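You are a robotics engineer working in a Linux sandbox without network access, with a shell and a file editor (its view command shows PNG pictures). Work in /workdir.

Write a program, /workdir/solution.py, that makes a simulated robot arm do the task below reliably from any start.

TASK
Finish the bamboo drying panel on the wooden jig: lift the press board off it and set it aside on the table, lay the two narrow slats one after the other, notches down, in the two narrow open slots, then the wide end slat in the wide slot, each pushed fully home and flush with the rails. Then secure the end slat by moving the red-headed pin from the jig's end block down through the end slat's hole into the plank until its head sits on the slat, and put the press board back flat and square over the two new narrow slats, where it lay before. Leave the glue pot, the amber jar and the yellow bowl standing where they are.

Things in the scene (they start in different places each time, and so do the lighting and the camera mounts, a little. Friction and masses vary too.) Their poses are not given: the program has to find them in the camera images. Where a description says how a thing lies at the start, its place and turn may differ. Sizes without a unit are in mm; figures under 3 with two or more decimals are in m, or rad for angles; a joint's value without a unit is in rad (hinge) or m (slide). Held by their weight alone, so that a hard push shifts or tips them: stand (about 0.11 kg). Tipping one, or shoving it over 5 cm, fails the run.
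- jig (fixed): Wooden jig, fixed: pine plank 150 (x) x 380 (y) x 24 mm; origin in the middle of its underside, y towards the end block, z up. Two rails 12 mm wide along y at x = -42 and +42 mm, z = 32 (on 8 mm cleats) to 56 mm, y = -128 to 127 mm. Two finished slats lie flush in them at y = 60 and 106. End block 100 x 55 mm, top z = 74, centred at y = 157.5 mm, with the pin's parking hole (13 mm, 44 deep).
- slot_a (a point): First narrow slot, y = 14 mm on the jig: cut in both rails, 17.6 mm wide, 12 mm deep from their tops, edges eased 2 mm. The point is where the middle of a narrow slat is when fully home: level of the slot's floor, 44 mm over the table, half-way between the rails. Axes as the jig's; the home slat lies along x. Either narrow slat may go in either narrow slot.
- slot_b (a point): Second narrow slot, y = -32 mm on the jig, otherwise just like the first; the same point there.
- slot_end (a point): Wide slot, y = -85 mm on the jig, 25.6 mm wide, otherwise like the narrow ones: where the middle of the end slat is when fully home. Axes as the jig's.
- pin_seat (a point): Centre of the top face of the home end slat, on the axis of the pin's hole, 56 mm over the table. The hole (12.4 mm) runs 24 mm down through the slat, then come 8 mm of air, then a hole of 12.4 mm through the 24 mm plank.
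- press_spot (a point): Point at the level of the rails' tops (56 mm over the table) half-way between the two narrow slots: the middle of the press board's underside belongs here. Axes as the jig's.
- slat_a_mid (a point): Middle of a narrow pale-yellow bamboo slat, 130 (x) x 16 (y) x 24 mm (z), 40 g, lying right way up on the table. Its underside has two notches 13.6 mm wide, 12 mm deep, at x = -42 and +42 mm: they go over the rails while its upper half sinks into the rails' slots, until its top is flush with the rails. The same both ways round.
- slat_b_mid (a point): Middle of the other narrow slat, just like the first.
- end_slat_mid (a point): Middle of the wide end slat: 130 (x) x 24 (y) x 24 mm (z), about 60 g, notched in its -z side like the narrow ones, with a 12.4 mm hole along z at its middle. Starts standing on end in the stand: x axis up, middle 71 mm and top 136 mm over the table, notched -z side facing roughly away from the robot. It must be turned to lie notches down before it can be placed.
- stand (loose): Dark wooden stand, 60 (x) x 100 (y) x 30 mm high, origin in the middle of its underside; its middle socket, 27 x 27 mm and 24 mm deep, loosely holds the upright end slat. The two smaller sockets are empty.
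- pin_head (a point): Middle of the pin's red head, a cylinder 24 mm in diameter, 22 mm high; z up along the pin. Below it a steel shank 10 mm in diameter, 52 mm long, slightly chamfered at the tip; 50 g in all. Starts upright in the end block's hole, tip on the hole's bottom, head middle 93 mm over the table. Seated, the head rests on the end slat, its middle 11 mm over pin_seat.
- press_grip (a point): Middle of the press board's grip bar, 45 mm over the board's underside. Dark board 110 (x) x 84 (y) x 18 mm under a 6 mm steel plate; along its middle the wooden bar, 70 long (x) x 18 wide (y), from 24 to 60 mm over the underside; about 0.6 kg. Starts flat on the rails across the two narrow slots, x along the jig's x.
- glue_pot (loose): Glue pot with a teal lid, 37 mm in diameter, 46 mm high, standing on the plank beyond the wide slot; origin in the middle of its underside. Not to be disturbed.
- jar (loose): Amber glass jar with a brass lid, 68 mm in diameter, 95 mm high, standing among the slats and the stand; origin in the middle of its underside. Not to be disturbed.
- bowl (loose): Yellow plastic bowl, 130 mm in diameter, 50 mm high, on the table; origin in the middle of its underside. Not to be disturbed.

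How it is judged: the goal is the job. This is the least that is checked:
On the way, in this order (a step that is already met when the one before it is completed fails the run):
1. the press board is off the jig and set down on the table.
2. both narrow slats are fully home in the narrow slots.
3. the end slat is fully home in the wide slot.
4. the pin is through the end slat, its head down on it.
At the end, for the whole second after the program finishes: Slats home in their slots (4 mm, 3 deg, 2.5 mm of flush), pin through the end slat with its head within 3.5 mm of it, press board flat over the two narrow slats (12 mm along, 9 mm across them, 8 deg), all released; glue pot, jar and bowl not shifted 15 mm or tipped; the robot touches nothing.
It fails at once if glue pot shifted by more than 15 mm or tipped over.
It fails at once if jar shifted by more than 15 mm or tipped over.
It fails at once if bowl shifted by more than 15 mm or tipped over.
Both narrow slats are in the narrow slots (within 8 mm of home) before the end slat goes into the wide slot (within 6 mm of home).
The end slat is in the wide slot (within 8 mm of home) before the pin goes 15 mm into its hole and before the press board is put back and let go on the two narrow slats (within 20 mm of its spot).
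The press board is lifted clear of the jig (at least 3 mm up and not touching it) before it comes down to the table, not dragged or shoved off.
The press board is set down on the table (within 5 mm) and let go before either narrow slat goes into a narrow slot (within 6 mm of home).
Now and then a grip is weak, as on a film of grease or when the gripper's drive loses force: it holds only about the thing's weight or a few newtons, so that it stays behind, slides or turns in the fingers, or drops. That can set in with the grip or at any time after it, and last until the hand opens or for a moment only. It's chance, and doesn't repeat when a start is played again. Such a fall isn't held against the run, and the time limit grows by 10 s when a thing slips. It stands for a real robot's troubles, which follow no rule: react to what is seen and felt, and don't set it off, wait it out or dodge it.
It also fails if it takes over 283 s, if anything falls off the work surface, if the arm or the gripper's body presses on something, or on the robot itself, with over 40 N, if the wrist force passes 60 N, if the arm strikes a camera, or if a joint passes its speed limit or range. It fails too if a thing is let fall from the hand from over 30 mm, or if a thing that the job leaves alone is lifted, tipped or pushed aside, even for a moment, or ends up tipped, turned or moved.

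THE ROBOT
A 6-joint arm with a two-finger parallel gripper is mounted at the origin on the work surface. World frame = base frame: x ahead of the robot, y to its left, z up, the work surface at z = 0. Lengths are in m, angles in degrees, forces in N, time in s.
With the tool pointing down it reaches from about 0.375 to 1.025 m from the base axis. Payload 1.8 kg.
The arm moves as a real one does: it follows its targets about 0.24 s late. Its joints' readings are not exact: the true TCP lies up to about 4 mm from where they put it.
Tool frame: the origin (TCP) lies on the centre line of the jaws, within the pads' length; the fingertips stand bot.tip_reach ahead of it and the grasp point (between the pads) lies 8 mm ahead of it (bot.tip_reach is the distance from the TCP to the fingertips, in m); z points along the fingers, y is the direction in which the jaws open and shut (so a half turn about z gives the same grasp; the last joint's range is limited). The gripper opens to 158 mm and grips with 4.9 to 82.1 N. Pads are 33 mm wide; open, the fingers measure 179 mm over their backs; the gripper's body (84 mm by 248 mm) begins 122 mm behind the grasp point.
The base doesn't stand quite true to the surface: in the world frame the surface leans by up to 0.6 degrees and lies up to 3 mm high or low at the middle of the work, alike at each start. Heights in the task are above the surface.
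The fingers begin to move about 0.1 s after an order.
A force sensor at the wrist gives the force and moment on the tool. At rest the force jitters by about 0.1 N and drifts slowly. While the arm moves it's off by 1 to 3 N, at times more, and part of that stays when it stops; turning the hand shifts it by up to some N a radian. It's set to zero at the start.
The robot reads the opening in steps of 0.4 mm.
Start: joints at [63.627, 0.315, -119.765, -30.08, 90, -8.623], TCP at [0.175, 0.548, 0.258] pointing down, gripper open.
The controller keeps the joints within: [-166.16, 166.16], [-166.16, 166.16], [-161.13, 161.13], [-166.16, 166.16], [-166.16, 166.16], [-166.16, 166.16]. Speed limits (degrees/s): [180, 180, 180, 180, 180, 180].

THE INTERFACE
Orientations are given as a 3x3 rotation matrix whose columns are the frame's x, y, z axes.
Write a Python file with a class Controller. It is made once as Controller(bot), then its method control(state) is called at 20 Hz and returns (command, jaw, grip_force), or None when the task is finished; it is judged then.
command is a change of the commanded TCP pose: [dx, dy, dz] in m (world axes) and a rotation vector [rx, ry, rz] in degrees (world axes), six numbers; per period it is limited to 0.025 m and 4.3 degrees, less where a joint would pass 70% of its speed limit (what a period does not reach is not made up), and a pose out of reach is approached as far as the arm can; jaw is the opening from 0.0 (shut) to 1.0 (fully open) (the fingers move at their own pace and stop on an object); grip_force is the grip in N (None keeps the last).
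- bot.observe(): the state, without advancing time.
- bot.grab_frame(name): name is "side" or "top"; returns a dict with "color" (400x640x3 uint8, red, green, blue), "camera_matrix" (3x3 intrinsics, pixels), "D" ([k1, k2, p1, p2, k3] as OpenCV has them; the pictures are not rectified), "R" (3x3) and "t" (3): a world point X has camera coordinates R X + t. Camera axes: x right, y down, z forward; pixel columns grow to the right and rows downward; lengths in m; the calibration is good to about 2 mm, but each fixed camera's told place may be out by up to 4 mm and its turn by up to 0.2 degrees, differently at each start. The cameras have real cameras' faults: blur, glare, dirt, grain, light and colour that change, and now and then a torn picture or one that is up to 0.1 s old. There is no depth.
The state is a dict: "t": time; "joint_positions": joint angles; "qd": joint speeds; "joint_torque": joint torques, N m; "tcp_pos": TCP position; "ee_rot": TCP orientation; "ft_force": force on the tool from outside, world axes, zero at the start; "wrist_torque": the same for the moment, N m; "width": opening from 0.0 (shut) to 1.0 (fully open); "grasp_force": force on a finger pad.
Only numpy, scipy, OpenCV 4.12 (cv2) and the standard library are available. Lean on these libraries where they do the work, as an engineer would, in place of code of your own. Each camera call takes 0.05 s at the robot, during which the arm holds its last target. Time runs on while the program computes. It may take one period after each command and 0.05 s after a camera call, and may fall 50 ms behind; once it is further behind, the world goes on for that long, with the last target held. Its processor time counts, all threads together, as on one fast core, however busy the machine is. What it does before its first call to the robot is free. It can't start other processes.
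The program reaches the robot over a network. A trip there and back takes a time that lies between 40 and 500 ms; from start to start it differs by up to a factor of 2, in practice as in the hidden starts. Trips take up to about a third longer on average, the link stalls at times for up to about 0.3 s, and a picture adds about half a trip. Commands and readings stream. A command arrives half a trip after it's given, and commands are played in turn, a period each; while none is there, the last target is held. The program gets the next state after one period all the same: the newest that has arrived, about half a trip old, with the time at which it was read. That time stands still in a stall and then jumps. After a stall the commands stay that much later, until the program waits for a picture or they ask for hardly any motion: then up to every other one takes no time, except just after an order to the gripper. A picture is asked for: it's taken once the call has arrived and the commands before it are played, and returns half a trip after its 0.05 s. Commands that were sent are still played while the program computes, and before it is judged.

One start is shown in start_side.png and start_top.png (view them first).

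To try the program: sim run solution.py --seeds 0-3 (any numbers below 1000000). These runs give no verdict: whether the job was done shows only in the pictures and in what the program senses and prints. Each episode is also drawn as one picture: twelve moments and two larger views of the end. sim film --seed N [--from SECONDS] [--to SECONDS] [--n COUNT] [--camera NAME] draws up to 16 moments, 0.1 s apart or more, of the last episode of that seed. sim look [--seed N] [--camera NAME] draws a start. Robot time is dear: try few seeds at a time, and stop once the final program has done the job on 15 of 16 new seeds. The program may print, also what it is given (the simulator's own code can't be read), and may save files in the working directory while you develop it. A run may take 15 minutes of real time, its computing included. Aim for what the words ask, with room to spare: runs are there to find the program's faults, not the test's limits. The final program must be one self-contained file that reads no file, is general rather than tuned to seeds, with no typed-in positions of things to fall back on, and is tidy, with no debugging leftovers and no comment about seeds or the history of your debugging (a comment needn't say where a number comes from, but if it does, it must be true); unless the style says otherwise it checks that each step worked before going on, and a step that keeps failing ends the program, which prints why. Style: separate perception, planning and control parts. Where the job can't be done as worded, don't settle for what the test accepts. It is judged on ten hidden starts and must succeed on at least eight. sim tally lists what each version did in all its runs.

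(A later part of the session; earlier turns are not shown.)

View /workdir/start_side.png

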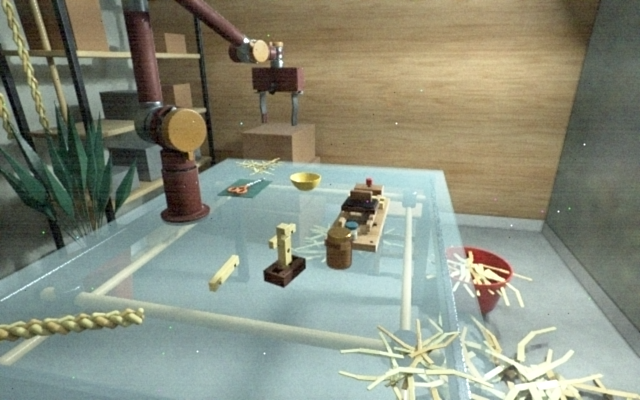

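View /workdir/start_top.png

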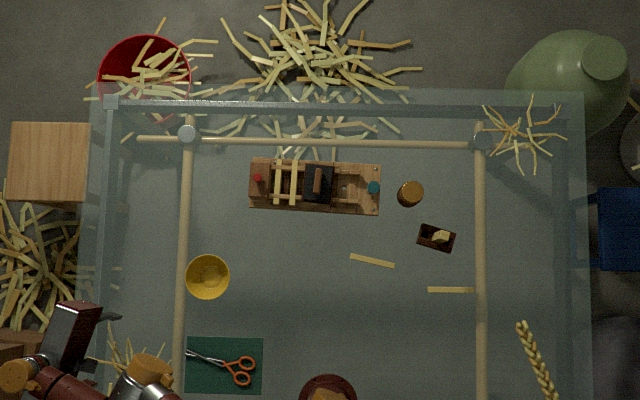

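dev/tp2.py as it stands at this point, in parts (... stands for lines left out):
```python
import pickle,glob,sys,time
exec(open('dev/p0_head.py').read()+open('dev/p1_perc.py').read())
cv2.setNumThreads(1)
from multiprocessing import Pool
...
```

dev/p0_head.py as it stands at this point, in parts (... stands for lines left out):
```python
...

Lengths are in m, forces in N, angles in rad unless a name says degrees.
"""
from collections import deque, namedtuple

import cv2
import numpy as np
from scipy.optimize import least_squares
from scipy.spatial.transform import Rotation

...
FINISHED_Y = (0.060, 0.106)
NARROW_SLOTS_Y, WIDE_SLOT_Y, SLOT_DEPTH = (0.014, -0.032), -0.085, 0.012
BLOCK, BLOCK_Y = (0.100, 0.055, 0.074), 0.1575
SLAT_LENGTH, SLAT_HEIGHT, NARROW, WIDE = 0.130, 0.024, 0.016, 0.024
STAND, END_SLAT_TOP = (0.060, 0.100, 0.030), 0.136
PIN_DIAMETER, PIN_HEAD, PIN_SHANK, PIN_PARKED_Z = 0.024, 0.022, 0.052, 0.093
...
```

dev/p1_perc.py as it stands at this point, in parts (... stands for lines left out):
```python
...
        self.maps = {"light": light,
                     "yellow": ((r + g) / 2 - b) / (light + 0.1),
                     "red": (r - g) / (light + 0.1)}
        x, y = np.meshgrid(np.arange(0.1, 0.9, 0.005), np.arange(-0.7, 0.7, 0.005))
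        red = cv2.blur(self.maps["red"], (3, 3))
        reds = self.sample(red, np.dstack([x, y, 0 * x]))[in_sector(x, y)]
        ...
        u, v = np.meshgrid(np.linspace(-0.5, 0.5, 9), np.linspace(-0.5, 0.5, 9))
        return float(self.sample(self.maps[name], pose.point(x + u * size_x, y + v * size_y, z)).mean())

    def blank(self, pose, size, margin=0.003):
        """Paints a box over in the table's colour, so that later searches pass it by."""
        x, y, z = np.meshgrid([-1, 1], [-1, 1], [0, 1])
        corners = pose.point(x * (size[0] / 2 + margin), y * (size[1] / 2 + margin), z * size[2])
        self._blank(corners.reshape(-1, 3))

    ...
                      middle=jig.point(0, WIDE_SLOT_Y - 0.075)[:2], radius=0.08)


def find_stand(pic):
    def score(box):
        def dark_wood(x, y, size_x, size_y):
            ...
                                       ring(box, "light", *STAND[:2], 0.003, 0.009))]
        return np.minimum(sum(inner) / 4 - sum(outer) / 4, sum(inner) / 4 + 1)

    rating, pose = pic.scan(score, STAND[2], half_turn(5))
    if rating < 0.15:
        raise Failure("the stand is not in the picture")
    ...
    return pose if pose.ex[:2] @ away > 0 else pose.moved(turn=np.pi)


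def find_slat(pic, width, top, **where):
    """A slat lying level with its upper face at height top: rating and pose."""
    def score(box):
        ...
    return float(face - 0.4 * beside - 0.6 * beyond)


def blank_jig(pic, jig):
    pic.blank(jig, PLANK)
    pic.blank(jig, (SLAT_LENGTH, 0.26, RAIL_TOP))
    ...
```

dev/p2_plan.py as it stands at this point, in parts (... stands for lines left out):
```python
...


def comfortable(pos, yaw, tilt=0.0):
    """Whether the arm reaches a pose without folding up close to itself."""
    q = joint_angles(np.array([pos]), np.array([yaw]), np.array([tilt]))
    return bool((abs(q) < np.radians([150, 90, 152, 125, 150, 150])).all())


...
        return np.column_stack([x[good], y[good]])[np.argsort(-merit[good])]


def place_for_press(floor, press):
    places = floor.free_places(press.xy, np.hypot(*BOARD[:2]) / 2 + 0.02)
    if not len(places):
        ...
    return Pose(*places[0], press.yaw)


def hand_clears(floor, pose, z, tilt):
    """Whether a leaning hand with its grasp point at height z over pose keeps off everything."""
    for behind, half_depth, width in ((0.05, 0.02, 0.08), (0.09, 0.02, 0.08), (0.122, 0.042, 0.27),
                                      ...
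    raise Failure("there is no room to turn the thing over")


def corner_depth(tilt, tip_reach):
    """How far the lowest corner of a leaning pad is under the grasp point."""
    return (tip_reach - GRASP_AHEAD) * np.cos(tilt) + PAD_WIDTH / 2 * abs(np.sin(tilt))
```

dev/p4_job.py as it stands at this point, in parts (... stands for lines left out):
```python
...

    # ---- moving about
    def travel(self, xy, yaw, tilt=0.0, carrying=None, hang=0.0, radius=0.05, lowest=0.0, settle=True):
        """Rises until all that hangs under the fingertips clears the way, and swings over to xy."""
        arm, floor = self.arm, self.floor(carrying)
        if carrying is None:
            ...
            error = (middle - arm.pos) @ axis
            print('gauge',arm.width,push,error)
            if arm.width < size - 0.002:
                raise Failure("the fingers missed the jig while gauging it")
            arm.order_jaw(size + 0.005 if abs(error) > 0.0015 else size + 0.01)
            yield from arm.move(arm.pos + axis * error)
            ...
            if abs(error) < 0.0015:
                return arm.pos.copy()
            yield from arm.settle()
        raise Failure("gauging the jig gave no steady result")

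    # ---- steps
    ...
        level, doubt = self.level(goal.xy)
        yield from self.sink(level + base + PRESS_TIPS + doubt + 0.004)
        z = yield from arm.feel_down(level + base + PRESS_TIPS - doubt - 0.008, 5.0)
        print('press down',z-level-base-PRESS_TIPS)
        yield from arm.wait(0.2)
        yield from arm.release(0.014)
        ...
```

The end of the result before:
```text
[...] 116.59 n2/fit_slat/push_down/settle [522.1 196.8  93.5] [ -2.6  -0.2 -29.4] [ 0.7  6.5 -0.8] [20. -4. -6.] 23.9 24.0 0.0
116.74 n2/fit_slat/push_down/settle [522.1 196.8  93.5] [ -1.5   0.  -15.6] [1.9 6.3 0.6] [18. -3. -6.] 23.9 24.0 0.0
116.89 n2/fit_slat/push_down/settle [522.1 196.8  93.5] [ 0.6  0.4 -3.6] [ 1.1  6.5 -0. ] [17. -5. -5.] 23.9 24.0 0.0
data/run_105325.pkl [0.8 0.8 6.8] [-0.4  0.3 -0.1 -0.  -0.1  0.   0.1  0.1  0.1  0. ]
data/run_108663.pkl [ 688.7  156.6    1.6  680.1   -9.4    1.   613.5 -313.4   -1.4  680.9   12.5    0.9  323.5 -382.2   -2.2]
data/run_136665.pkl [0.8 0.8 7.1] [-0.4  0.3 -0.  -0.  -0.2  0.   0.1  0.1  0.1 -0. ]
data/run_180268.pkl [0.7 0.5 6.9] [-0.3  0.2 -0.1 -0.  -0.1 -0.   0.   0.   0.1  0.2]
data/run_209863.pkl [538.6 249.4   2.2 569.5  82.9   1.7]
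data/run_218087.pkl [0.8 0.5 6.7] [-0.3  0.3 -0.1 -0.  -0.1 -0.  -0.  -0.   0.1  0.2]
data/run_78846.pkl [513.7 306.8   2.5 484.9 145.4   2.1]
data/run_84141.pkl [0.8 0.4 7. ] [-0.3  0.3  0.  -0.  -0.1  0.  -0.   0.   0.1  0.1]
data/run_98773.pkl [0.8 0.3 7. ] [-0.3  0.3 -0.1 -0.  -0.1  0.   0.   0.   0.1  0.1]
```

```bash
cd /workdir; cat > dev/pf.py <<'E'
import pickle,glob,numpy as np,itertools
np.set_printoptions(suppress=True,precision=1,linewidth=220)
for f in sorted(glob.glob('data/run_*')):
    L,P=pickle.load(open(f,'rb'))
    for i in range(1,len(L)):
        if L[i]['held'] and not L[i-1]['held'] and 'press' in L[i]['tag']:
            z=L[i-10]['ft_force'][2]
            print(f[9:],L[i]['tag'][:6],np.array([l['ft_force'][2]-z for l in L[i:i+44:2]]),L[i+8]['grasp_force'].__round__(1))
E
python3 dev/pf.py
```

```text
105325.pkl run2/r [-2.9 -3.5 -4.3 -4.8 -6.6 -7.9 -7.5 -5.6 -6.2 -7.  -6.6 -7.3 -6.6 -5.4 -6.7 -7.8 -7.  -7.7 -7.1 -6.8 -6.8 -6.4] 23.9
105325.pkl run2/r [ -2.1  -2.4  -2.7  -3.3  -5.6  -9.6 -10.3  -5.4  -6.3  -5.9  -3.1  -5.3  -6.4  -7.   -6.3  -8.2  -4.9  -5.5  -6.2  -8.8  -6.3  -8. ] 23.9
108663.pkl run2/r [-2.7 -3.2 -3.7 -4.  -6.6 -7.8 -5.4 -4.2 -5.1 -5.8 -5.5 -4.  -7.7 -6.7 -5.3 -4.3 -4.8 -6.2 -4.6 -5.3 -5.3 -5.5] 23.9
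136665.pkl run2/r [-3.7 -4.5 -5.1 -6.3 -8.7 -7.8 -7.2 -6.4 -7.6 -9.1 -6.5 -7.1 -7.4 -7.2 -6.8 -7.  -9.2 -8.2 -7.1 -7.3 -7.6 -7.3] 23.9
136665.pkl run2/r [ -2.3  -2.8  -3.1  -3.1  -6.8  -9.7 -10.1 -10.1  -9.3  -7.1  -5.1  -6.5  -7.8  -8.3  -8.5  -6.6  -6.5  -7.3  -7.1  -6.8  -7.9  -7.1] 23.9
180268.pkl run2/r [-3.  -3.7 -4.2 -5.1 -8.1 -7.2 -4.3 -5.2 -6.  -6.8 -3.5 -8.1 -5.1 -4.  -6.8 -5.8 -6.3 -6.2 -5.7 -5.6 -6.1 -6.3] 23.9
180268.pkl run2/r [-3.9 -5.  -6.1 -6.2 -6.9 -7.  -7.2 -6.5 -6.  -4.4 -3.9 -4.7 -5.  -5.  -6.2 -6.  -5.5 -6.2 -6.9 -5.8 -6.6 -4.5] 24.0
209863.pkl run2/r [-3.2 -2.5 -2.6 -2.4 -3.  -4.1 -2.7 -2.5  1.5  1.2 -0.1 -0.1 -0.4 -0.3 -0.3 -0.2 -0.1 -0.1 -0.2 -0.2 -0.8 -1.8] 24.0
218087.pkl remove [-3.3 -4.  -4.7 -6.4 -9.2 -9.2 -6.2 -6.5 -8.1 -7.7 -5.  -7.6 -6.9 -8.1 -7.2 -6.9 -6.9 -7.4 -7.  -6.5 -7.1 -7.4] 69.8
218087.pkl return [-3.4 -4.1 -4.7 -6.7 -9.2 -9.2 -8.7 -6.7 -5.7 -4.9 -5.4 -6.5 -6.9 -7.6 -6.6 -7.1 -8.3 -6.6 -4.6 -4.3 -6.3 -7.2] 69.8
78846.pkl run2/r [-2.5 -3.  -3.7 -4.1 -5.6 -6.8 -5.5 -3.9 -4.6 -5.5 -5.2 -5.7 -3.8 -7.  -3.6 -4.  -5.1 -6.1 -6.1 -5.7 -4.5 -4.9] 24.0
84141.pkl run2/r [-2.5 -3.1 -3.7 -4.6 -7.4 -6.9 -5.1 -4.2 -5.8 -6.3 -7.2 -4.2 -8.3 -6.2 -5.5 -4.  -5.4 -4.9 -5.7 -5.4 -5.3 -5.9] 23.9
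84141.pkl run2/r [-3.3 -4.7 -6.3 -6.6 -8.1 -7.9 -7.  -5.9 -5.2 -4.4 -4.8 -6.2 -6.2 -6.3 -6.9 -5.4 -8.  -8.1 -4.2 -5.6 -6.8 -5.9] 23.9
98773.pkl run2/r [ -3.4  -4.   -4.7  -6.   -9.9  -9.   -5.4  -6.9  -7.9  -8.5  -6.   -9.8 -10.1  -7.5  -8.2  -8.3  -8.3  -8.8  -8.4  -7.1  -7.3  -7.4] 23.9
98773.pkl run2/r [ -4.2  -5.1  -6.5  -9.  -10.   -9.7  -9.3  -6.1  -5.3  -5.7  -6.   -7.8  -8.1  -8.7  -7.1  -7.1  -8.8  -6.3  -6.8  -9.3  -7.9  -7.6] 23.9
```

```bash
cd /workdir; python3 - <<'E'
s=open('dev/p0_head.py').read()
s=s.replace("import least_squares","import minimize")
s=s.replace("SLAT_LENGTH, SLAT_HEIGHT, NARROW, WIDE = 0.130, 0.024, 0.016, 0.024","SLAT_LENGTH, SLAT_HEIGHT, NARROW, WIDE, NOTCH = 0.130, 0.024, 0.016, 0.024, 0.0136")
s=s.replace('''def wrap(''','''# pose: in the camera's frame; size: of a box around it, from the table up; lie: how or where it rests
Thing = namedtuple("Thing", "pose size lie", defaults=["upright"])


def wrap(''')
open('dev/p0_head.py','w').write(s)

s=open('dev/p1_perc.py').read()
s=s.replace('''        x, y = np.meshgrid(np.arange(0.1, 0.9''','''        self.maps["bamboo"] = np.clip(self.maps["yellow"] - 1.8 * self.maps["red"], 0, 0.2) * np.minimum(light, 1)
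        x, y = np.meshgrid(np.arange(0.1, 0.9''')
a=s.index("def blank_jig")
s=s[:a]+'''def slat_faces(pic, pose, width, roll, corner, shape):
    """Draws a slat rolled about its length: how much of each pixel of a window its end faces,
    side faces and upper faces cover."""
    zoom = 4
    cuts = np.array([SLAT_LENGTH / 2, RAIL_X + NOTCH / 2, RAIL_X - NOTCH / 2])
    cuts = np.concatenate([-cuts, cuts[::-1]])
    rolled = Rotation.from_euler("x", roll).as_matrix()
    rest = abs(rolled[2]) @ (0, width / 2, SLAT_HEIGHT / 2)
    eye = np.array([*pose.local(pic.eye), pic.eye[2]])
    blocks = [np.sort(np.array([[cuts[i], -width / 2, 0], [cuts[i + 1], width / 2, z]]) @ rolled.T, axis=0)
              + rest * UP for i in range(5) for z in (SLAT_HEIGHT / 2, -SLAT_HEIGHT / 2) if z > 0 or i % 2 == 0]
    canvas = np.zeros((shape[0] * zoom, shape[1] * zoom, 3), np.uint8)
    square = np.array([[0, 0], [0, 1], [1, 1], [1, 0]])
    for block in sorted(blocks, key=lambda b: -abs(b.mean(axis=0) - eye).sum()):
        for axis in range(3):
            ends = np.insert(square, axis, int(eye[axis] > block[1, axis]), axis=1)
            face = pic.pixels(pose.point(*block[ends, [0, 1, 2]].T))
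            face = np.round(((face - corner + 0.5) * zoom - 0.5) * 16).astype(np.int32)
            cv2.fillConvexPoly(canvas, face, (np.eye(3)[axis] * 255).tolist(), cv2.LINE_8, 4)
    cover = cv2.resize(canvas, shape[::-1], interpolation=cv2.INTER_AREA).astype(np.float32) / 255
    return cv2.GaussianBlur(cover, (0, 0), 0.6)


def how_slat_lies(pic, pose, width):
    """Compares a slat on the table with drawings of it on each of its four long faces.
    For one on its side the pose is turned so that the notches face +y."""
    outline = pic.pixels(pose.point(np.array([1, 1, -1, -1]) * 0.078, np.array([1, -1, -1, 1]) * 0.025, 0.016))
    left, top, cols, rows = cv2.boundingRect(np.round(outline).astype(np.int32))
    corner = np.array([left - 3, top - 3])
    window = pic.colour[top - 3:top + rows + 3, left - 3:left + cols + 3]
    mask = cv2.fillConvexPoly(np.zeros(window.shape[:2], np.uint8), np.round(outline - corner).astype(np.int32), 1)
    behind = cv2.inpaint(np.clip(window * 100, 0, 255).astype(np.uint8), mask, 3, cv2.INPAINT_TELEA) / 100

    def misfit(step, roll):
        cover = slat_faces(pic, pose.moved(*step), width, roll, corner, mask.shape)[mask > 0]
        seen = window[mask > 0] - behind[mask > 0] * (1 - cover.sum(axis=1, keepdims=True))
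        return float(((seen - cover @ np.linalg.lstsq(cover, seen, rcond=None)[0]) ** 2).mean())

    simplex = np.vstack([np.zeros(3), np.diag([0.002, 0.002, 0.02])])
    fits = [minimize(misfit, np.zeros(3), args=(k * np.pi / 2,), method="Nelder-Mead",
                     options={"initial_simplex": simplex, "maxfev": 45}) for k in range(4)]
    print('lies',[round(f.fun*1e3,2) for f in fits])
    k = int(np.argmin([fit.fun * handicap for fit, handicap in zip(fits, (1.0, 1.1, 1.1, 1.1))]))
    pose = pose.moved(*fits[k].x)
    return ("upright", "side", "over", "side")[k], pose.moved(turn=np.pi) if k == 3 else pose


def find_slat_on_jig(pic, jig, laid):
    """A stray slat on the jig, other than those laid at the given y: rating and pose."""
    def score(box):
        inner = [box("bamboo", x, 0, 0.039, 0.009) for x in (-0.043, 0.0, 0.043)]
        ends = [box("bamboo", s * 0.075, 0, 0.009, 0.009) for s in (-1, 1)]
        return (sum(inner) + np.minimum.reduce(inner)) / 4 - sum(ends) / 8

    for y in laid:
        pic.blank(jig.moved(0, y), (SLAT_LENGTH, NARROW, RAIL_TOP), 0.002, RAIL_TOP - SLAT_HEIGHT)
    return pic.scan(score, RAIL_TOP + SLOT_DEPTH, half_turn(4), middle=jig.xy, radius=0.22)


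class Scene:
    """What is known of the things, in the top camera's frame."""
    WIDTHS = {"first slat": NARROW, "second slat": NARROW, "end slat": WIDE}

    def __init__(self, pic):
        jig = self.jig = find_jig(pic)
        self.things = {"pot": Thing(find_pot(pic, jig)[1], (POT[0], *POT))}
        self.see_press(pic)
        self.see_pin(pic)
        self.blank_jig(pic)
        for name, (diameter, top) in (("bowl", BOWL), ("jar", JAR)):
            rating, pose = find_round(pic, {"yellow": 1.0}, diameter, min(top, 0.08))
            if rating < 0.15:
                raise Failure("the %s is not in the picture" % name)
            self.things[name] = Thing(pose, (diameter + 0.008, diameter + 0.008, top))
            pic.blank_round(pose, diameter, top)
        stand = find_stand(pic)
        self.things["stand"] = Thing(stand, STAND)
        self.things["end slat"] = Thing(stand, (WIDE, WIDE, END_SLAT_TOP), "standing")
        pic.blank(stand, STAND)
        pic.blank(stand, self.things["end slat"].size)
        for name in ("first slat", "second slat"):
            rating, pose = find_slat(pic, NARROW, SLAT_HEIGHT)
            if rating < 0.1:
                raise Failure("the %s is not in the picture" % name)
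            self.things[name] = Thing(pose, (SLAT_LENGTH, NARROW, SLAT_HEIGHT))
            pic.blank(pose, self.things[name].size)

    def boxes(self, without):
        jig = self.jig
        fixed = [(jig, PLANK), (jig, (SLAT_LENGTH, 0.26, RAIL_TOP)), (jig.moved(0, BLOCK_Y), BLOCK)]
        return fixed + [thing[:2] for name, thing in self.things.items() if name != without]

    def blank_jig(self, pic):
        pic.blank(self.jig, PLANK)
        pic.blank(self.jig, (SLAT_LENGTH, 0.26, RAIL_TOP))
        pic.blank(self.jig.moved(0, BLOCK_Y), BLOCK)

    def see_press(self, pic):
        old = self.things.get("press", Thing(self.jig.moved(0, PRESS_Y), (*BOARD[:2], RAIL_TOP + BAR[2])))
        base = old.size[2] - BAR[2]
        rating, pose = find_press(pic, base, middle=old.pose.xy, radius=0.05)
        if rating < 0.6:
            rating, pose = max((rating, pose), find_press(pic, base))
        if rating < 0.35:
            raise Failure("the press board is not in the picture")
        x, y = self.jig.local(pose.xy)
        on_jig = abs(x) < PLANK[0] / 2 + 0.04 and abs(y) < PLANK[1] / 2 + 0.04
        base = RAIL_TOP if on_jig else 0.0
        pose = find_press(pic, base, middle=pose.xy, radius=0.02)[1]
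        lie = "table" if not on_jig else "rails" if np.hypot(x, y - PRESS_Y) < 0.025 else "jig"
        self.things["press"] = Thing(pose, (*BOARD[:2], base + BAR[2]), lie)

    def see_pin(self, pic):
        found = []
        for lie, y, top in (("parked", BLOCK_Y, PIN_PARKED_Z + PIN_HEAD / 2), ("hole", WIDE_SLOT_Y, RAIL_TOP + PIN_HEAD)):
            place = self.jig.moved(0, y)
            rating, head = find_pin(pic, top, place.xy, 0.02)
            print('pin',lie,round(rating,2),np.round(place.local(head.xy),4))
            if rating > 0.14 and np.linalg.norm(head.xy - place.xy) < 0.012:
                found.append((rating, Thing(place, (PIN_DIAMETER, PIN_DIAMETER, top), lie)))
        if not found:
            raise Failure("the pin stands in neither hole, and this program can't stand a fallen pin up")
        self.things["pin"] = max(found)[1]

    def update(self, pic, moved):
        """Finds the loose things again; the one named may be anywhere."""
        things = self.things
        self.see_press(pic)
        if moved == "pin":
            self.see_pin(pic)
        for name in ("bowl", "jar"):
            pic.blank_round(things[name].pose, *things[name].size[1:])
        pic.blank(*things["press"][:2])
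        loose = [name for name in self.WIDTHS if things[name].lie != "home"]
        if "end slat" in loose and things["end slat"].lie == "standing":
            stand = find_stand(pic, middle=things["stand"].pose.xy, radius=0.05)
            things["stand"] = Thing(stand, STAND)
            if end_slat_stands(pic, stand):
                things["end slat"] = things["end slat"]._replace(pose=stand)
                pic.blank(*things["end slat"][:2])
                loose.remove("end slat")
        for name in sorted(loose, key=lambda name: name == moved):
            things[name] = self.see_slat(pic, name, name == moved)
            pic.blank(things[name].pose, things[name].size)

    def see_slat(self, pic, name, moved):
        old, width = self.things[name], self.WIDTHS[name]
        table = pic.copy()
        self.blank_jig(table)
        table.blank(*self.things["stand"][:2], 0.0)
        rating, pose = find_slat(table, width, SLAT_HEIGHT, middle=old.pose.xy, radius=0.03)
        if rating > 0.14 and not moved and np.linalg.norm(pose.xy - old.pose.xy) < 0.004:
            return old
        if rating < 0.2:
            rating, pose = max((rating, pose), find_slat(table, width, SLAT_HEIGHT))
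        print(name,'table',rating,pose)
        if rating < 0.2:
            laid = [self.jig.local(t.pose.xy)[1] for t in self.things.values() if t.lie == "home"]
            stray_rating, stray = find_slat_on_jig(pic.copy(), self.jig, [*FINISHED_Y, *laid])
            print('stray',stray_rating,stray)
            if stray_rating > 0.06:
                return Thing(stray, (SLAT_LENGTH, SLAT_HEIGHT, RAIL_TOP + SLAT_HEIGHT), "jig")
            if rating < 0.12:
                raise Failure("the %s is not in the picture" % name)
        lie, fitted = how_slat_lies(pic, pose, width)
        if lie == "side":
            return Thing(fitted, (SLAT_LENGTH, SLAT_HEIGHT, width), lie)
        return Thing(pose, (SLAT_LENGTH, width, SLAT_HEIGHT), lie)


'''
s=s.replace('''def find_stand(pic):''','''def find_stand(pic, **where):''').replace("pic.scan(score, STAND[2], half_turn(5))","pic.scan(score, STAND[2], half_turn(5), **where)")
s=s.replace('''def find_slat(pic''','''def end_slat_stands(pic, stand):
    """Whether the pale slat still covers the stand's middle socket, which is dark when empty."""
    line = np.mean([pic.patch("light", stand, 0, 0, z, 0.012, 0.012) for z in (STAND[2], 0.05, 0.07)])
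    wood = np.median([pic.patch("light", stand, x, y, STAND[2], 0.008, 0.02)
                      for x in (-0.023, 0.023) for y in (-0.035, 0.0, 0.035)])
    top = pic.patch("bamboo", stand, 0, 0, END_SLAT_TOP, 0.02, 0.02)
    print('stands',line,wood,top)
    return line > 1.15 * wood and top > 0.03


def find_slat(pic''',1)
s=s.replace('''    def blank(self, pose, size, margin=0.003):''','''    def copy(self):
        twin = copy.copy(self)
        twin.maps = {name: image.copy() for name, image in self.maps.items()}
        return twin

    def blank(self, pose, size, margin=0.003, bottom=0.0):''').replace("x, y, z = np.meshgrid([-1, 1], [-1, 1], [0, 1])","x, y, z = np.meshgrid([-1, 1], [-1, 1], [bottom, size[2]])").replace("z * size[2])","z)")
open('dev/p1_perc.py','w').write(s)
s=open('dev/p0_head.py').read().replace("from collections","import copy\nfrom collections");open('dev/p0_head.py','w').write(s)

s=open('dev/p2_plan.py').read()
s=s.replace("return bool((abs(q) < np.radians([150, 90, 152, 125, 150, 150])).all())","return bool((abs(q) < np.radians([150, 90, 152, 125, 150, 140])).all() and q[0, 2] < -np.radians(35))")
s=s.replace("without folding up close to itself","neither folded up close to itself nor stretched out")
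a=s.index("def hand_clears"); b=s.index("def corner_depth")
s=s[:a]+'''def hand_clears(floor, pose, z, tilt, opening):
    """Whether a leaning hand with its grasp point at height z over pose keeps off everything."""
    # distance behind the grasp point, half depth and width of the fingers, the body and the wrist
    parts = [(behind, PAD_WIDTH / 2, opening + 0.05) for behind in (0.01, 0.05, 0.09)]
    parts += [(behind, 0.042, 0.27) for behind in (0.122, 0.17, 0.22)] + [(0.29, 0.055, 0.14)]
    if tilt > 0:
        parts.append((0.12, 0.085, 0.06))   # the bracket on the body's -x side
    for behind, half_depth, width in parts:
        x = -behind * np.sin(tilt) - np.sign(tilt) * half_depth * np.cos(tilt)
        underside = z + behind * np.cos(tilt) - half_depth * abs(np.sin(tilt))
        if floor.tallest(rectangle(pose.moved(x), 0.06, width)) > max(0.0, underside - 0.012):
            return False
        if behind > 0.1 and underside < 0.012:
            return False
    return True


def plan_quarter_turn(floor, frame, z, opening, leans):
    """Hand poses and tilts to take a thing at height z and lay it down with the frame's +x side
    underneath: (take, tilt, lay, tilt), or None if there is no room."""
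    laid_z = 0.022
    places = floor.free_places(frame.xy, SLAT_LENGTH / 2 + 0.015)[:600:6]

    def possible(pose, height, tilt):
        return (hand_clears(floor, pose, height, tilt, opening)
                and all(comfortable(pose.point(z=h), pose.yaw, tilt) for h in (height, 0.19)))

    for lean in np.radians(leans):
        for sense in (1, -1):
            take = Pose(*frame.xy, wrap(frame.yaw + (sense < 0) * np.pi))
            if not possible(take, z, sense * lean):
                continue
            for turn in np.radians([0, 30, -30, 60, -60]):
                for xy in places:
                    lay = Pose(*xy, take.yaw + turn)
                    if possible(lay, laid_z, sense * (lean - np.pi / 2)):
                        return take, sense * lean, lay, sense * (lean - np.pi / 2)
    return None


'''+s[b:]
a=s.index("def place_for_press"); b=s.index("def hand_clears")
s=s[:a]+'''def free_place(floor, near, room, what):
    places = floor.free_places(near, room)
    if not len(places):
        raise Failure("there is no room on the table for the %s" % what)
    return places[0]


def hole_search():
    """Offsets to try around a round hole."""
    return [(r * np.cos(a), r * np.sin(a)) for r, n in ((0.002, 6), (0.004, 10))
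            for a in np.arange(n) * 2 * np.pi / n]


def line_search(step, count):
    """Offsets to try to either side in turn."""
    return [side * step * n for n in range(1, count + 1) for side in (-1, 1)]


'''+s[b:]
open('dev/p2_plan.py','w').write(s)

s=open('dev/p3_ctrl.py').read()
s=s.replace("FEEL_SPEED, FEEL_LEAD = 0.0045, 0.0021\n","""FEEL_SPEED = 0.0045   # bare fingers meet a rigid face with 25 N or so at this speed
SLIDE_SPEED = 0.008   # for a thing in a light grip, which slides before the force gets high
LAG = 0.47            # s from an order to its effect in the readings
""")
s=s.replace("def feel_down(self, lowest, force, zero=None, back=0.001):","def feel_down(self, lowest, force, zero=None, speed=FEEL_SPEED):")
s=s.replace("lowest) / FEEL_SPEED * 2","lowest) / speed * 2").replace("< FEEL_LEAD:","< speed * LAG:").replace("self.pos[2] - FEEL_SPEED * PERIOD","self.pos[2] - speed * PERIOD").replace("self.at[2] + back]","self.at[2] + 0.002]")
s=s.replace('''        self.fresh = not self.history or state["t"] > self.history[-1]["t"]
        if self.fresh:
''','''        if not self.history or state["t"] > self.history[-1]["t"]:
''')
s=s.replace('''    def order_jaw(''','''    def hop(self, xy, z):
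        """Lifts off a contact at height z and comes to rest a little to the side."""
        self.pos = np.array([*self.pos[:2], z + 0.005])
        yield from self.settle(0.0035, 1.2)
        yield from self.move([*xy, z + 0.0025])
        yield from self.settle(0.0006, 1.0)

    def order_jaw(''')
open('dev/p3_ctrl.py','w').write(s)
E
cat > dev/p4_job.py <<'E'
# =============================================================================
# The job
# =============================================================================
TRIES = 4
PARK = np.array([0.26, 0.45])              # the arm hides nothing from the top camera here
TABLE_SLOPE = np.array([0.0005, 0.0069])   # the surface's lean in the base frame, measured by touch
SLAT_TIPS, PRESS_TIPS, PIN_TIPS = 0.008, 0.034, 0.005   # fingertips over the underside of what they hold
LIGHT_GRIP, FIRM_GRIP, PRESS_GRIP = 18.0, 24.0, 36.0
PUSH = 8.0


class Job:
    def __init__(self, bot, arm):
        self.bot, self.arm, self.tip = bot, arm, bot.tip_reach
        self.scene = self.things = None
        self.shift = np.zeros(2)   # where the arm finds things, less where the camera sees them
        self.table = 0.0           # height of the surface's plane at the base, as the arm reads it

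    # ---- between the camera's frame and the arm's
    def felt(self, pose):
        return Pose(*(pose.xy + self.shift), pose.yaw)

    def seen(self, pose):
        return Pose(*(pose.xy - self.shift), pose.yaw)

    def on_jig(self, y):
        return self.felt(self.scene.jig).moved(0, y)

    def level(self, xy):
        """Height of the TCP when the upright hand's fingertips are on the table at xy."""
        return self.table + TABLE_SLOPE @ xy[:2] + self.tip

    def floor(self, without=None):
        return Floor([(self.felt(pose), size) for pose, size in self.scene.boxes(without)])

    # ---- looking and moving about
    def picture(self):
        return Picture([self.bot.grab_frame("top") for _ in range(3)])

    def look(self, moved):
        arm = self.arm
        yield from self.travel(PARK, jaw_yaw(Pose(*PARK, arm.yaw), arm.yaw), over=0.16)
        self.scene.update(self.picture(), moved)

    def travel(self, xy, yaw, tilt=0.0, carrying=None, hang=0.0, radius=0.0, over=0.0):
        """Rises until all that hangs under the fingertips clears the way, and swings over to xy."""
        arm, floor = self.arm, self.floor(carrying)
        radius = max(radius, max(arm.jaw, arm.width) / 2 + 0.04)
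        top = max(floor.tallest_on_way(arm.pos, xy, radius) + hang,
                  floor.tallest_on_way(arm.pos, xy, 0.15) - 0.11, over)
        z = self.level(xy) + top + 0.022
        if arm.pos[2] < z - 0.002:
            yield from arm.move_z(z)
            yield from arm.settle(0.02)
        yield from arm.move([*xy, z], yaw, tilt)
        yield from arm.settle(0.006)
        yield from arm.await_jaw()

    def reach_over(self, pose, opening, near, **how):
        """Brings the empty hand over a thing, jaws across it."""
        arm = self.arm
        clear = self.level(arm.pos) + self.floor().tallest_on_way(arm.pos, arm.pos, opening / 2 + 0.03) + 0.008
        if arm.pos[2] < clear:
            yield from arm.move_z(clear + 0.014)
            yield from arm.settle(0.02)
        arm.order_jaw(opening)
        yield from self.travel(pose.xy, jaw_yaw(pose, near), **how)

    def sink(self, height):
        """Brings the fingertips to a height over the table, with nothing in the way, and rests."""
        yield from self.arm.move_z(self.level(self.arm.pos) + height, speed=0.2)
        yield from self.arm.settle()

    def feel(self, lowest, force, **how):
        """Arm.feel_down in terms of the fingertips' height over the table."""
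        level = self.level(self.arm.pos)
        z = yield from self.arm.feel_down(level + lowest, force, **how)
        return None if z is None else z - level

    # ---- finding the jig by touch
    def gauge(self, axis, size):
        """Centres the jaws on a fixed part between them, and adds what that took to the camera's error."""
        arm, start = self.arm, self.arm.pos.copy()
        for speed in (0.04, 0.02, 0.02, 0.02):
            zero = arm.force(4)
            yield from arm.squeeze(size, 5.0, speed)
            if arm.width < size - 0.002:
                raise Failure("the fingers missed the jig while gauging it")
            side = np.sign((arm.force(3) - zero) @ axis)
            error = (arm.at - arm.pos) @ axis + side * max(0.0, arm.width - size - 0.0008) / 2
            centred = abs(error) < 0.0015
            arm.order_jaw(size + (0.012 if centred else 0.005))
            yield from arm.move(arm.pos + axis * error)
            yield from arm.await_jaw()
            if centred:
                self.shift += (arm.pos - start)[:2]
                return
            yield from arm.settle()
        raise Failure("gauging the jig gave no steady result")

    def gauge_along(self):
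        """Straddles the end block: the slat beside it gives the table's level, its sides the jig's y."""
        opening = BLOCK[1] + 0.038
        for _ in range(2):
            block = self.on_jig(BLOCK_Y)
            yield from self.reach_over(block, opening, 0.0)
            yield from self.sink(RAIL_TOP + 0.009)
            height = yield from self.feel(RAIL_TOP - 0.010, 2.5)
            if height is not None:
                self.table += height - RAIL_TOP
            yield from self.sink(RAIL_TOP + 0.007)
            yield from self.gauge(block.ey, BLOCK[1])
            if height is not None:
                return
        raise Failure("the fingers did not find the top of the finished slat")

    def gauge_across(self):
        """Straddles the rails between the slots: their outer sides give the jig's x."""
        rails, size = self.on_jig((NARROW_SLOTS_Y[1] + WIDE_SLOT_Y) / 2 + 0.012), 2 * RAIL_X + RAIL_WIDTH
        yield from self.reach_over(rails.moved(turn=np.pi / 2), size + 0.04, self.arm.yaw)
        yield from self.sink(RAIL_TOP - 0.014)
        yield from self.gauge(rails.ex, size)
        print('shift',self.shift,self.table)

    # ---- the press board
    def move_press(self, goal, base, lie):
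        arm, thing = self.arm, self.things["press"]
        plate = thing.size[2] - BAR[2] + BOARD[2]
        yield from self.reach_over(self.felt(thing.pose), BAR[1] + 0.02, goal.yaw)
        if thing.lie == "jig":
            yield from self.sink(plate + 0.025)
            plate = (yield from self.feel(BOARD[2] - 0.004, 2.5)) or BOARD[2]
        yield from self.sink(plate + PRESS_TIPS - BOARD[2])
        yield from arm.grasp(BAR[1], PRESS_GRIP)
        yield from self.travel(goal.xy, jaw_yaw(goal, arm.yaw), carrying="press", hang=PRESS_TIPS, radius=0.085)
        yield from self.sink(base + PRESS_TIPS + (0.025 if thing.lie == "jig" else 0.009))
        loaded = arm.force(4)
        h = yield from self.feel(base + PRESS_TIPS, 3.0)
        yield from arm.wait(0.2)
        yield from arm.release(0.014)
        yield from arm.wait(0.15)
        print('press down',h and h-base-PRESS_TIPS,arm.force(3)[2] - loaded[2])
        self.things["press"] = Thing(self.seen(goal), (*BOARD[:2], base + BAR[2]), lie)
        if arm.force(3)[2] - loaded[2] < 2.0:
            raise Setback("the hand did not carry the press board's weight")

    def remove_press(self):
        press = self.felt(self.things["press"].pose)
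        if self.things["press"].lie != "table":
            place = free_place(self.floor("press"), press.xy, np.hypot(*BOARD[:2]) / 2 + 0.02, "press board")
            yield from self.move_press(Pose(*place, press.yaw), 0.0, "table")

    def press_is_back(self):
        press, spot = self.things["press"], self.scene.jig.moved(0, PRESS_Y)
        x, y = spot.local(press.pose.xy)
        print('press at',x,y,np.degrees(wrap(press.pose.yaw - spot.yaw, np.pi)))
        return (press.lie == "rails" and abs(x) < 0.007 and abs(y) < 0.005
                and abs(wrap(press.pose.yaw - spot.yaw, np.pi)) < np.radians(4))

    def return_press(self):
        if not self.press_is_back():
            yield from self.move_press(self.on_jig(PRESS_Y), RAIL_TOP, "rails")
            yield from self.look("pin")
            if not self.press_is_back():
                raise Setback("the press board does not lie square over the narrow slats")

    # ---- getting a slat to lie on the table, notches down
    def quarter_turn(self, name, plan, size, grasp_z, spare):
        """Takes a slat with a leaning hand, swings the hand through a right angle and lays the slat down.
        The grasp is so far back that the pads then end up spare over the slat's new underside."""
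        arm, (take, tilt, lay, laid_tilt) = self.arm, plan
        thing = self.things[name]
        depth = WIDE if thing.lie == "standing" else thing.size[1]
        laid_z = corner_depth(laid_tilt, self.tip) + spare
        grasp = take.point(-np.sign(tilt) * (laid_z - depth / 2), 0, self.level(take.xy) - self.tip + grasp_z)
        grasp = tcp_for(grasp, take.yaw, tilt)
        arm.order_jaw(size + 0.024)
        yield from self.travel(grasp[:2], take.yaw, tilt, over=0.13)
        yield from arm.move_z(grasp[2], speed=0.2)
        yield from arm.settle()
        yield from arm.grasp(size, FIRM_GRIP)
        yield from arm.move_z(grasp[2] + 0.035, speed=0.06)
        down = tcp_for(lay.point(z=self.level(lay.xy) - self.tip + laid_z), lay.yaw, laid_tilt)
        yield from self.travel(down[:2], lay.yaw, laid_tilt, carrying=name, hang=0.065, radius=0.1, over=0.1)
        yield from arm.move_z(down[2] + 0.009, speed=0.2)
        yield from arm.settle()
        z = yield from arm.feel_down(down[2] - spare - 0.004, 2.0)
        print('laid',z and z-down[2])
        yield from arm.wait(0.2)
        yield from arm.release(0.02)
        pose = lay if thing.lie == "standing" else lay.moved(turn=np.pi / 2)
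        self.things[name] = Thing(self.seen(pose), (SLAT_LENGTH, SLAT_HEIGHT, SLAT_HEIGHT))
        yield from arm.move_z(arm.pos[2] + 0.12)

    def take_slat(self, name):
        """Grasps a slat across its middle from above; returns how far it hangs under the fingertips."""
        arm, thing = self.arm, self.things[name]
        slat, (_, width, top) = self.felt(thing.pose), thing.size
        yield from self.reach_over(slat, width + 0.016, self.scene.jig.yaw)
        if thing.lie != "jig":
            yield from self.sink(SLAT_TIPS if top > NARROW else SLAT_TIPS / 2)
            yield from arm.grasp(width, LIGHT_GRIP)
            return SLAT_TIPS
        yield from arm.set_jaw(0.0)
        yield from self.sink(top + 0.010)
        top = yield from self.feel(PLANK[2], 2.0)
        if top is None:
            raise Setback("the %s is not where it was seen on the jig" % name)
        yield from self.sink(top + 0.005)
        yield from arm.set_jaw(width + 0.010)
        blocked = yield from self.feel(top - 0.012, 2.0)
        print('stray top',top,blocked)
        yield from arm.wait(0.4)
        yield from arm.grasp((NARROW + WIDE) / 2, LIGHT_GRIP, tolerance=0.009)
        return 0.035

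    def set_slat_aside(self, name):
        """Moves a slat, as it lies, to an open part of the table, +y side away from the robot."""
        arm, slat = self.arm, self.felt(self.things[name].pose)
        place = free_place(self.floor(name), slat.xy, SLAT_LENGTH / 2 + 0.03, name)
        hang = yield from self.take_slat(name)
        turn = wrap(np.arctan2(place[1], place[0]) - np.pi / 2 - slat.yaw, np.pi)
        if self.things[name].lie == "jig" or not comfortable(np.array([*place, 0.1]), arm.yaw + turn):
            turn = 0.0
        yield from self.travel(place, arm.yaw + turn, carrying=name, hang=hang, radius=0.08)
        yield from self.sink(hang + 0.004)
        yield from self.feel(0.001, 3.0, speed=SLIDE_SPEED)
        yield from arm.wait(0.2)
        yield from arm.release(0.012)
        self.things[name] = Thing(self.seen(Pose(*place, slat.yaw + turn)), (SLAT_LENGTH, WIDE, SLAT_HEIGHT))

    def right_slat(self, name):
        for _ in range(TRIES):
            thing = self.things[name]
            print(name,'lies',thing.lie)
            if thing.lie == "upright":
                return
            slat, floor = self.felt(thing.pose), self.floor(name)
            if thing.lie == "standing":
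                size, grasp_z, spare = WIDE, 0.074, 0.007
                plan = plan_quarter_turn(floor, slat, grasp_z, size + 0.024, (40, 35, 30, 25, 20, 15))
                if plan is None:
                    raise Failure("there is no room to turn the end slat over")
            elif thing.lie == "jig":
                plan = None
            else:
                size, grasp_z, spare = SLAT_LENGTH, corner_depth(np.pi / 4, self.tip) + 0.003, 0.0
                plan = plan_quarter_turn(floor, slat.moved(turn=np.pi / 2), grasp_z, size + 0.024, (45,))
            print('plan',plan and np.round([*plan[0],plan[1],*plan[2]],2))
            if plan is None:
                yield from self.set_slat_aside(name)
            else:
                yield from self.quarter_turn(name, plan, size, grasp_z, spare)
            yield from self.look(name)
        raise Setback("the %s will not lie notches down" % name)

    # ---- fitting the slats and the pin
    def stands_proud(self, top, size):
        """Lets go of a thing and shuts the fingers just over where its top belongs.
        If they meet nothing there, they push it home and check its height."""
        arm = self.arm
        yield from arm.wait(0.2)
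        yield from arm.release()
        yield from self.sink(top + 0.004)
        arm.order_jaw(size + 0.002)
        yield from arm.squeeze(0.0, 6.0, speed=0.08)
        if arm.width > 0.004:
            return True
        height = yield from self.feel(top - 0.005, PUSH)
        print('pushed',height and round((height-top)/MM,1))
        yield from arm.move_z(self.level(arm.pos) + top + 0.008)
        if height is None or height > top + 0.0015:
            raise Setback("what was fitted is not at the height it should be")
        return False

    def fit_slat(self, name, slot_y):
        arm, slot, width = self.arm, self.on_jig(slot_y), Scene.WIDTHS[name]
        yield from self.right_slat(name)
        yield from self.take_slat(name)
        yield from self.travel(slot.xy, jaw_yaw(slot, arm.yaw), carrying=name, hang=SLAT_TIPS, radius=0.08)
        home = RAIL_TOP - SLAT_HEIGHT + SLAT_TIPS
        yield from self.sink(home + SLAT_HEIGHT + 0.003)
        zero, x, y = arm.force(4), 0.0, 0.0
        along, across = line_search(0.0014, 4), line_search(0.003, 2)
        for _ in range(TRIES):
            while True:
                height = yield from self.feel(home - 0.003, PUSH, zero=zero, speed=SLIDE_SPEED)
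                print(name,'try',x,y,height and round((height-home)/MM,1),np.round(np.array(slot.local(arm.at))/MM,1))
                if height is None or height < home + 0.005:
                    break
                on_rails = height > home + 1.6 * SLOT_DEPTH
                if not (across if on_rails else along):
                    raise Setback("the %s does not go into its slot" % name)
                x, y = (x, across.pop(0)) if on_rails else (along.pop(0), y)
                yield from arm.hop(slot.moved(x, y).xy, self.level(slot.xy) + height)
            if not (yield from self.stands_proud(RAIL_TOP, width)):
                self.things[name] = Thing(self.seen(slot), (SLAT_LENGTH, width, RAIL_TOP), "home")
                return
            print("The %s stands proud: taking hold of it again." % name)
            yield from arm.release()
            yield from self.sink(home + SLOT_DEPTH)
            yield from arm.grasp(width, LIGHT_GRIP)
            yield from arm.hop(arm.pos[:2], arm.pos[2])
        raise Setback("the %s does not stay in the fingers while it is pushed home" % name)

    def fit_pin(self):
        arm, seat, pin = self.arm, self.on_jig(WIDE_SLOT_Y), self.things["pin"]
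        home, hang = RAIL_TOP + PIN_TIPS, PIN_SHANK + PIN_TIPS
        place = self.felt(pin.pose)
        yield from self.reach_over(place.moved(turn=np.pi / 2), PIN_DIAMETER + 0.016, arm.yaw, over=0.1)
        if pin.lie == "parked":
            yield from self.sink(PIN_PARKED_Z - PIN_HEAD / 2 + PIN_TIPS)
            yield from arm.grasp(PIN_DIAMETER, LIGHT_GRIP)
            yield from arm.move_z(self.level(place.xy) + BLOCK[2] + hang + 0.01, speed=0.08)
            yield from self.travel(seat.xy, arm.yaw, carrying="pin", hang=hang)
            yield from self.sink(home + PIN_SHANK + 0.004)
            yield from self.lower_pin(seat, home)
        for _ in range(TRIES):
            if not (yield from self.stands_proud(RAIL_TOP + PIN_HEAD, PIN_DIAMETER)):
                self.things["pin"] = Thing(self.seen(seat), (PIN_DIAMETER, PIN_DIAMETER, RAIL_TOP + PIN_HEAD), "home")
                return
            print("The pin stands proud: taking hold of it again.")
            yield from arm.release(PIN_DIAMETER)
            yield from self.sink(home + SLAT_HEIGHT - 0.004)
            yield from arm.grasp(PIN_DIAMETER, LIGHT_GRIP)
            yield from self.lower_pin(seat, home)
        raise Setback("the pin does not go down")

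    def lower_pin(self, seat, home):
        arm = self.arm
        zero = arm.force(4)
        for offset in hole_search():
            height = yield from self.feel(home - 0.003, 6.0, zero=zero, speed=SLIDE_SPEED)
            print('pin try',height and round((height-home)/MM,1),np.round(np.array(seat.local(arm.at))/MM,1))
            if height is None or height < home + 0.018:
                return
            yield from arm.hop(seat.moved(*offset).xy, self.level(seat.xy) + height)
        raise Failure("the pin does not find its hole")

    # ---- the whole job
    def attempt(self, name, step, *args):
        """Runs a step; after a setback lets go safely, looks where the thing is and tries again."""
        arm = self.arm
        for _ in range(TRIES):
            print('== %.1f'%arm.state['t'],name,step.__name__)
            try:
                yield from step(*args)
                return
            except Setback as setback:
                reason = setback
            print("Setback with the %s at %.0f s: %s." % (name, arm.state["t"], reason))
            arm.held = None
            yield from arm.wait(0.5)
            if arm.state["grasp_force"] > 2.0:
                yield from arm.settle()
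                yield from self.feel(0.0, 3.0, speed=SLIDE_SPEED)
            yield from arm.release()
            yield from self.look(name)
        raise Failure("the %s failed %d times, last because %s" % (name, TRIES, reason))

    def run(self):
        arm = self.arm
        self.scene = Scene(self.picture())
        self.things = self.scene.things
        yield from arm.wait(0.2)
        arm.adopt_pose()
        yield from self.gauge_along()
        yield from self.attempt("press", self.remove_press)
        yield from self.gauge_across()
        # The upright end slat goes first: it is tall enough to meet the hand's body beside the others.
        yield from self.attempt("end slat", self.right_slat, "end slat")
        for name, slot_y in zip(Scene.WIDTHS, (*NARROW_SLOTS_Y, WIDE_SLOT_Y)):
            yield from self.attempt(name, self.fit_slat, name, slot_y)
        yield from self.attempt("pin", self.fit_pin)
        yield from self.attempt("press", self.return_press)
        print("The panel is finished.")


class Controller:
    def __init__(self, bot):
        self.arm = Arm(bot.observe())
        self.steps = Job(bot, self.arm).run()

    def control(self, state):
        self.arm.read(state)
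        try:
            next(self.steps)
        except StopIteration:
            return None
        except Failure as reason:
            print("Stopped: %s." % reason)
            return None
        return self.arm.command()
E
python3 - <<'E'
s=open('dev/p3_ctrl.py').read()
s=s.replace("def grasp(self, size, grip):\n        yield from self.squeeze(size, grip)\n        if abs(self.width - size) > 0.003:","def grasp(self, size, grip, tolerance=0.003):\n        yield from self.squeeze(size - tolerance + 0.003, grip)\n        if abs(self.width - size) > tolerance:")
open('dev/p3_ctrl.py','w').write(s)
E
sh dev/build.sh; cat > dev/tl.py <<'E'
import pickle,glob,sys,time
sys.path.insert(0,'.')
from solution import *
cv2.setNumThreads(1)
for f in sorted(glob.glob('data/run_*')):
    L,P=pickle.load(open(f,'rb')); ts=sorted({t for t,n,f in P})
    G=[[f for t,n,f in P if t==t0 and n=='top'] for t0 in ts]
    print(f); t=time.time(); sc=Scene(Picture(G[0][:3])); t1=time.time()
    pic=Picture(G[0][:3]); print(end_slat_stands(pic,sc.things['stand'].pose))
    for n in ('first slat','second slat'): print(how_slat_lies(pic,sc.things[n].pose,NARROW)[0])
    t2=time.time()
    for n,(lean) in (('end slat',0),):
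        fl=Floor(sc.boxes(n)); p=plan_quarter_turn(fl,sc.things[n].pose,.074,.048,(40,35,30,25,20,15)); print('plan',np.round([*p[0],p[1],*p[2]],2),'t',t1-t,t2-t1,time.time()-t2)
    if len(G)>1 and len(L)>1500:
        for n in ('first slat','second slat'): sc.things[n]=sc.things[n]._replace(lie='home',pose=sc.jig.moved(0,NARROW_SLOTS_Y[0]))
        sc.update(Picture(G[1]),'end slat'); print(sc.things['end slat'].lie,sc.things['press'].lie)
        print('stray with/without',find_slat_on_jig(Picture(G[1]),sc.jig,[*FINISHED_Y,.014])[0],find_slat_on_jig(Picture(G[1]),sc.jig,[*FINISHED_Y,.014,-.032])[0])
    if len(G)>2: sc.update(Picture(G[2]),'pin') if 0 else sc.see_pin(Picture(G[2]))
E
python3 dev/tl.py
```

```text
data/run_105325.pkl
pin parked 0.48 [ 0.0008 -0.0029]
pin hole 0.09 [0.0013 0.0189]
stands 0.8248180945714315 0.4813646972179413 0.04541214182972908
True
lies [np.float64(4.47), np.float64(13.23), np.float64(5.97), np.float64(12.83)]
upright
lies [np.float64(2.03), np.float64(16.04), np.float64(2.33), np.float64(14.8)]
upright
plan [ 0.7  -0.16 -0.03  0.7   0.55 -0.15 -0.03] t 1.7366983890533447 0.5175571441650391 0.0030426979064941406
stands 0.07129437103867531 0.46057626605033875 0.0
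end slat table 0.3148147165775299 Pose(x=np.float64(0.5403526359757297), y=np.float64(-0.14749163276521207), yaw=np.float64(-0.26659547985454807))
lies [np.float64(9.55), np.float64(14.48), np.float64(9.73), np.float64(12.89)]
upright table
stray with/without 0.19427737593650818 0.19427737593650818
pin parked 0.14 [-0.0021 -0.0037]
pin hole 0.56 [0. 0.]
data/run_108663.pkl
pin parked 0.53 [0. 0.]
pin hole 0.05 [0.006  0.0004]
stands 0.8739575147628784 0.3424368351697922 0.0913977399468422
True
lies [np.float64(2.47), np.float64(5.77), np.float64(2.56), np.float64(5.35)]
upright
lies [np.float64(3.71), np.float64(17.1), np.float64(3.97), np.float64(14.59)]
upright
plan [ 0.48 -0.3  -0.29  0.52  0.42  0.2  -0.29] t 1.6914894580841064 0.5326917171478271 0.009123563766479492
stands 0.07138246049483617 0.3900623470544815 0.0
end slat table 0.3072645664215088 Pose(x=np.float64(0.39656100859068505), y=np.float64(0.19592981920897437), yaw=np.float64(-0.07616447770189712))
lies [np.float64(15.49), np.float64(17.56), np.float64(15.83), np.float64(18.85)]
upright table
stray with/without 0.14726205170154572 0.08058333396911621
data/run_136665.pkl
pin parked 0.41 [-0.0001 -0.003 ]
pin hole 0.08 [-0.0051  0.0183]
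stands 1.3737948735555012 0.451016902923584 0.07772596925497055
True
lies [np.float64(1.86), np.float64(18.27), np.float64(2.17), np.float64(16.56)]
upright
lies [np.float64(6.63), np.float64(25.69), np.float64(6.89), np.float64(22.4)]
upright
plan [ 0.58 -0.34 -0.01  0.7   0.58 -0.18 -0.01] t 1.6783075332641602 0.5344712734222412 0.002681255340576172
stands 0.14303296680251756 0.4403128921985626 0.0
end slat table 0.3327800929546356 Pose(x=np.float64(0.5664804404513344), y=np.float64(-0.17304920176981886), yaw=np.float64(-0.28545834642934936))
lies [np.float64(8.99), np.float64(14.26), np.float64(9.24), np.float64(12.86)]
upright table
stray with/without 0.08497661352157593 0.08417798578739166
pin parked 0.12 [-0.0003 -0.006 ]
pin hole 0.49 [0. 0.]
data/run_180268.pkl
pin parked 0.4 [-0.0035 -0.0025]
pin hole 0.05 [0.0064 0.002 ]
stands 1.2079586585362752 0.3989482671022415 0.13833115994930267
True
lies [np.float64(1.98), np.float64(10.93), np.float64(2.06), np.float64(11.58)]
upright
lies [np.float64(12.71), np.float64(15.55), np.float64(13.61), np.float64(15.1)]
upright
plan [ 0.61 -0.36  0.07  0.7   0.37 -0.27  0.07] t 1.8009328842163086 0.5260615348815918 0.0025942325592041016
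stands 0.18341045826673508 0.4141884297132492 0.0005073116044513881
end slat table 0.26873475313186646 Pose(x=np.float64(0.3571940009344589), y=np.float64(-0.2674697709838514), yaw=np.float64(-0.12391524741346106))
lies [np.float64(6.67), np.float64(9.28), np.float64(6.95), np.float64(10.02)]
upright table
stray with/without 0.1658419370651245 0.06727288663387299
pin parked 0.09 [-0.0069 -0.0049]
pin hole 0.44 [-0.003   0.0005]
data/run_209863.pkl
pin parked 0.57 [-0.0005 -0.003 ]
pin hole 0.05 [ 0.0113 -0.005 ]
stands 1.2891066471735637 0.3405948430299759 0.08647391945123672
True
lies [np.float64(2.64), np.float64(13.4), np.float64(3.39), np.float64(12.26)]
upright
lies [np.float64(5.81), np.float64(15.58), np.float64(6.28), np.float64(15.56)]
upright
plan [ 0.51 -0.5  -0.67  0.61  0.59  0.4  -0.15] t 1.7198147773742676 0.5193214416503906 0.00766301155090332
data/run_218087.pkl
pin parked 0.39 [-0.0037 -0.0021]
pin hole 0.06 [ 0.0174 -0.0048]
stands 0.6140174070994059 0.4344504326581955 0.06174277141690254
True
lies [np.float64(1.44), np.float64(16.76), np.float64(1.64), np.float64(12.92)]
upright
lies [np.float64(1.77), np.float64(24.76), np.float64(2.8), np.float64(12.43)]
upright
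plan [ 0.61 -0.33  0.42  0.7   0.68 -0.21  0.42] t 1.6792726516723633 0.5256545543670654 0.0024857521057128906
stands 0.1253650188446045 0.4517357796430588 0.0
end slat table 0.23667345941066742 Pose(x=np.float64(0.6740983343649656), y=np.float64(-0.20998783347325198), yaw=np.float64(-0.3021295914459603))
lies [np.float64(14.19), np.float64(19.21), np.float64(16.73), np.float64(18.88)]
upright table
stray with/without 0.0654161125421524 0.03987569734454155
pin parked 0.12 [-0.0045 -0.005 ]
pin hole 0.36 [-0.0037 -0.0021]
data/run_78846.pkl
pin parked 0.56 [ 0.0005 -0.003 ]
pin hole 0.04 [ 0.0099 -0.0045]
stands 1.2686744530995686 0.3975442498922348 0.0785638615489006
True
lies [np.float64(4.96), np.float64(14.7), np.float64(5.31), np.float64(13.7)]
upright
lies [np.float64(6.96), np.float64(20.13), np.float64(7.04), np.float64(19.58)]
upright
plan [ 0.48 -0.28 -0.37  0.44  0.59 -0.15 -0.37] t 1.687605381011963 0.5319616794586182 0.005222797393798828
data/run_84141.pkl
pin parked 0.32 [0. 0.]
pin hole 0.02 [-0.0024  0.0178]
stands 1.1601831515630086 0.39627179503440857 0.1377536654472351
True
lies [np.float64(3.73), np.float64(15.85), np.float64(4.03), np.float64(14.21)]
upright
lies [np.float64(3.17), np.float64(16.91), np.float64(4.39), np.float64(14.54)]
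upright
plan [ 0.54 -0.27  0.23  0.7   0.38 -0.24  0.23] t 1.6514701843261719 0.5191097259521484 0.0025022029876708984
stands 0.11547064284483592 0.4098485857248306 0.0
end slat table 0.2901713252067566 Pose(x=np.float64(0.3751258910309592), y=np.float64(-0.24469804756227254), yaw=np.float64(-0.03612894589166938))
lies [np.float64(5.94), np.float64(8.87), np.float64(6.28), np.float64(9.17)]
upright table
stray with/without 0.15231545269489288 0.08579287678003311
pin parked 0.07 [0. 0.]
pin hole 0.4 [-0.003  -0.0004]
data/run_98773.pkl
pin parked 0.55 [0. 0.]
pin hole 0.06 [0.008  0.0175]
stands 1.3317397038141887 0.4185251146554947 0.07378628849983215
True
lies [np.float64(4.84), np.float64(14.2), np.float64(6.27), np.float64(14.21)]
upright
lies [np.float64(2.89), np.float64(18.86), np.float64(3.16), np.float64(16.5)]
upright
plan [ 0.62 -0.35 -0.02  0.7   0.52 -0.24 -0.02] t 1.659162998199463 0.5234067440032959 0.002779722213745117
stands 0.1372605465973417 0.419186607003212 0.00013937246694695204
end slat table 0.3301256000995636 Pose(x=np.float64(0.5025611561109798), y=np.float64(-0.24156714847346772), yaw=np.float64(-0.4585799325436651))
lies [np.float64(9.08), np.float64(12.73), np.float64(9.27), np.float64(12.19)]
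upright table
stray with/without 0.09702848643064499 0.0809452086687088
pin parked 0.15 [-0.0051 -0.0044]
pin hole 0.58 [0. 0.]
```

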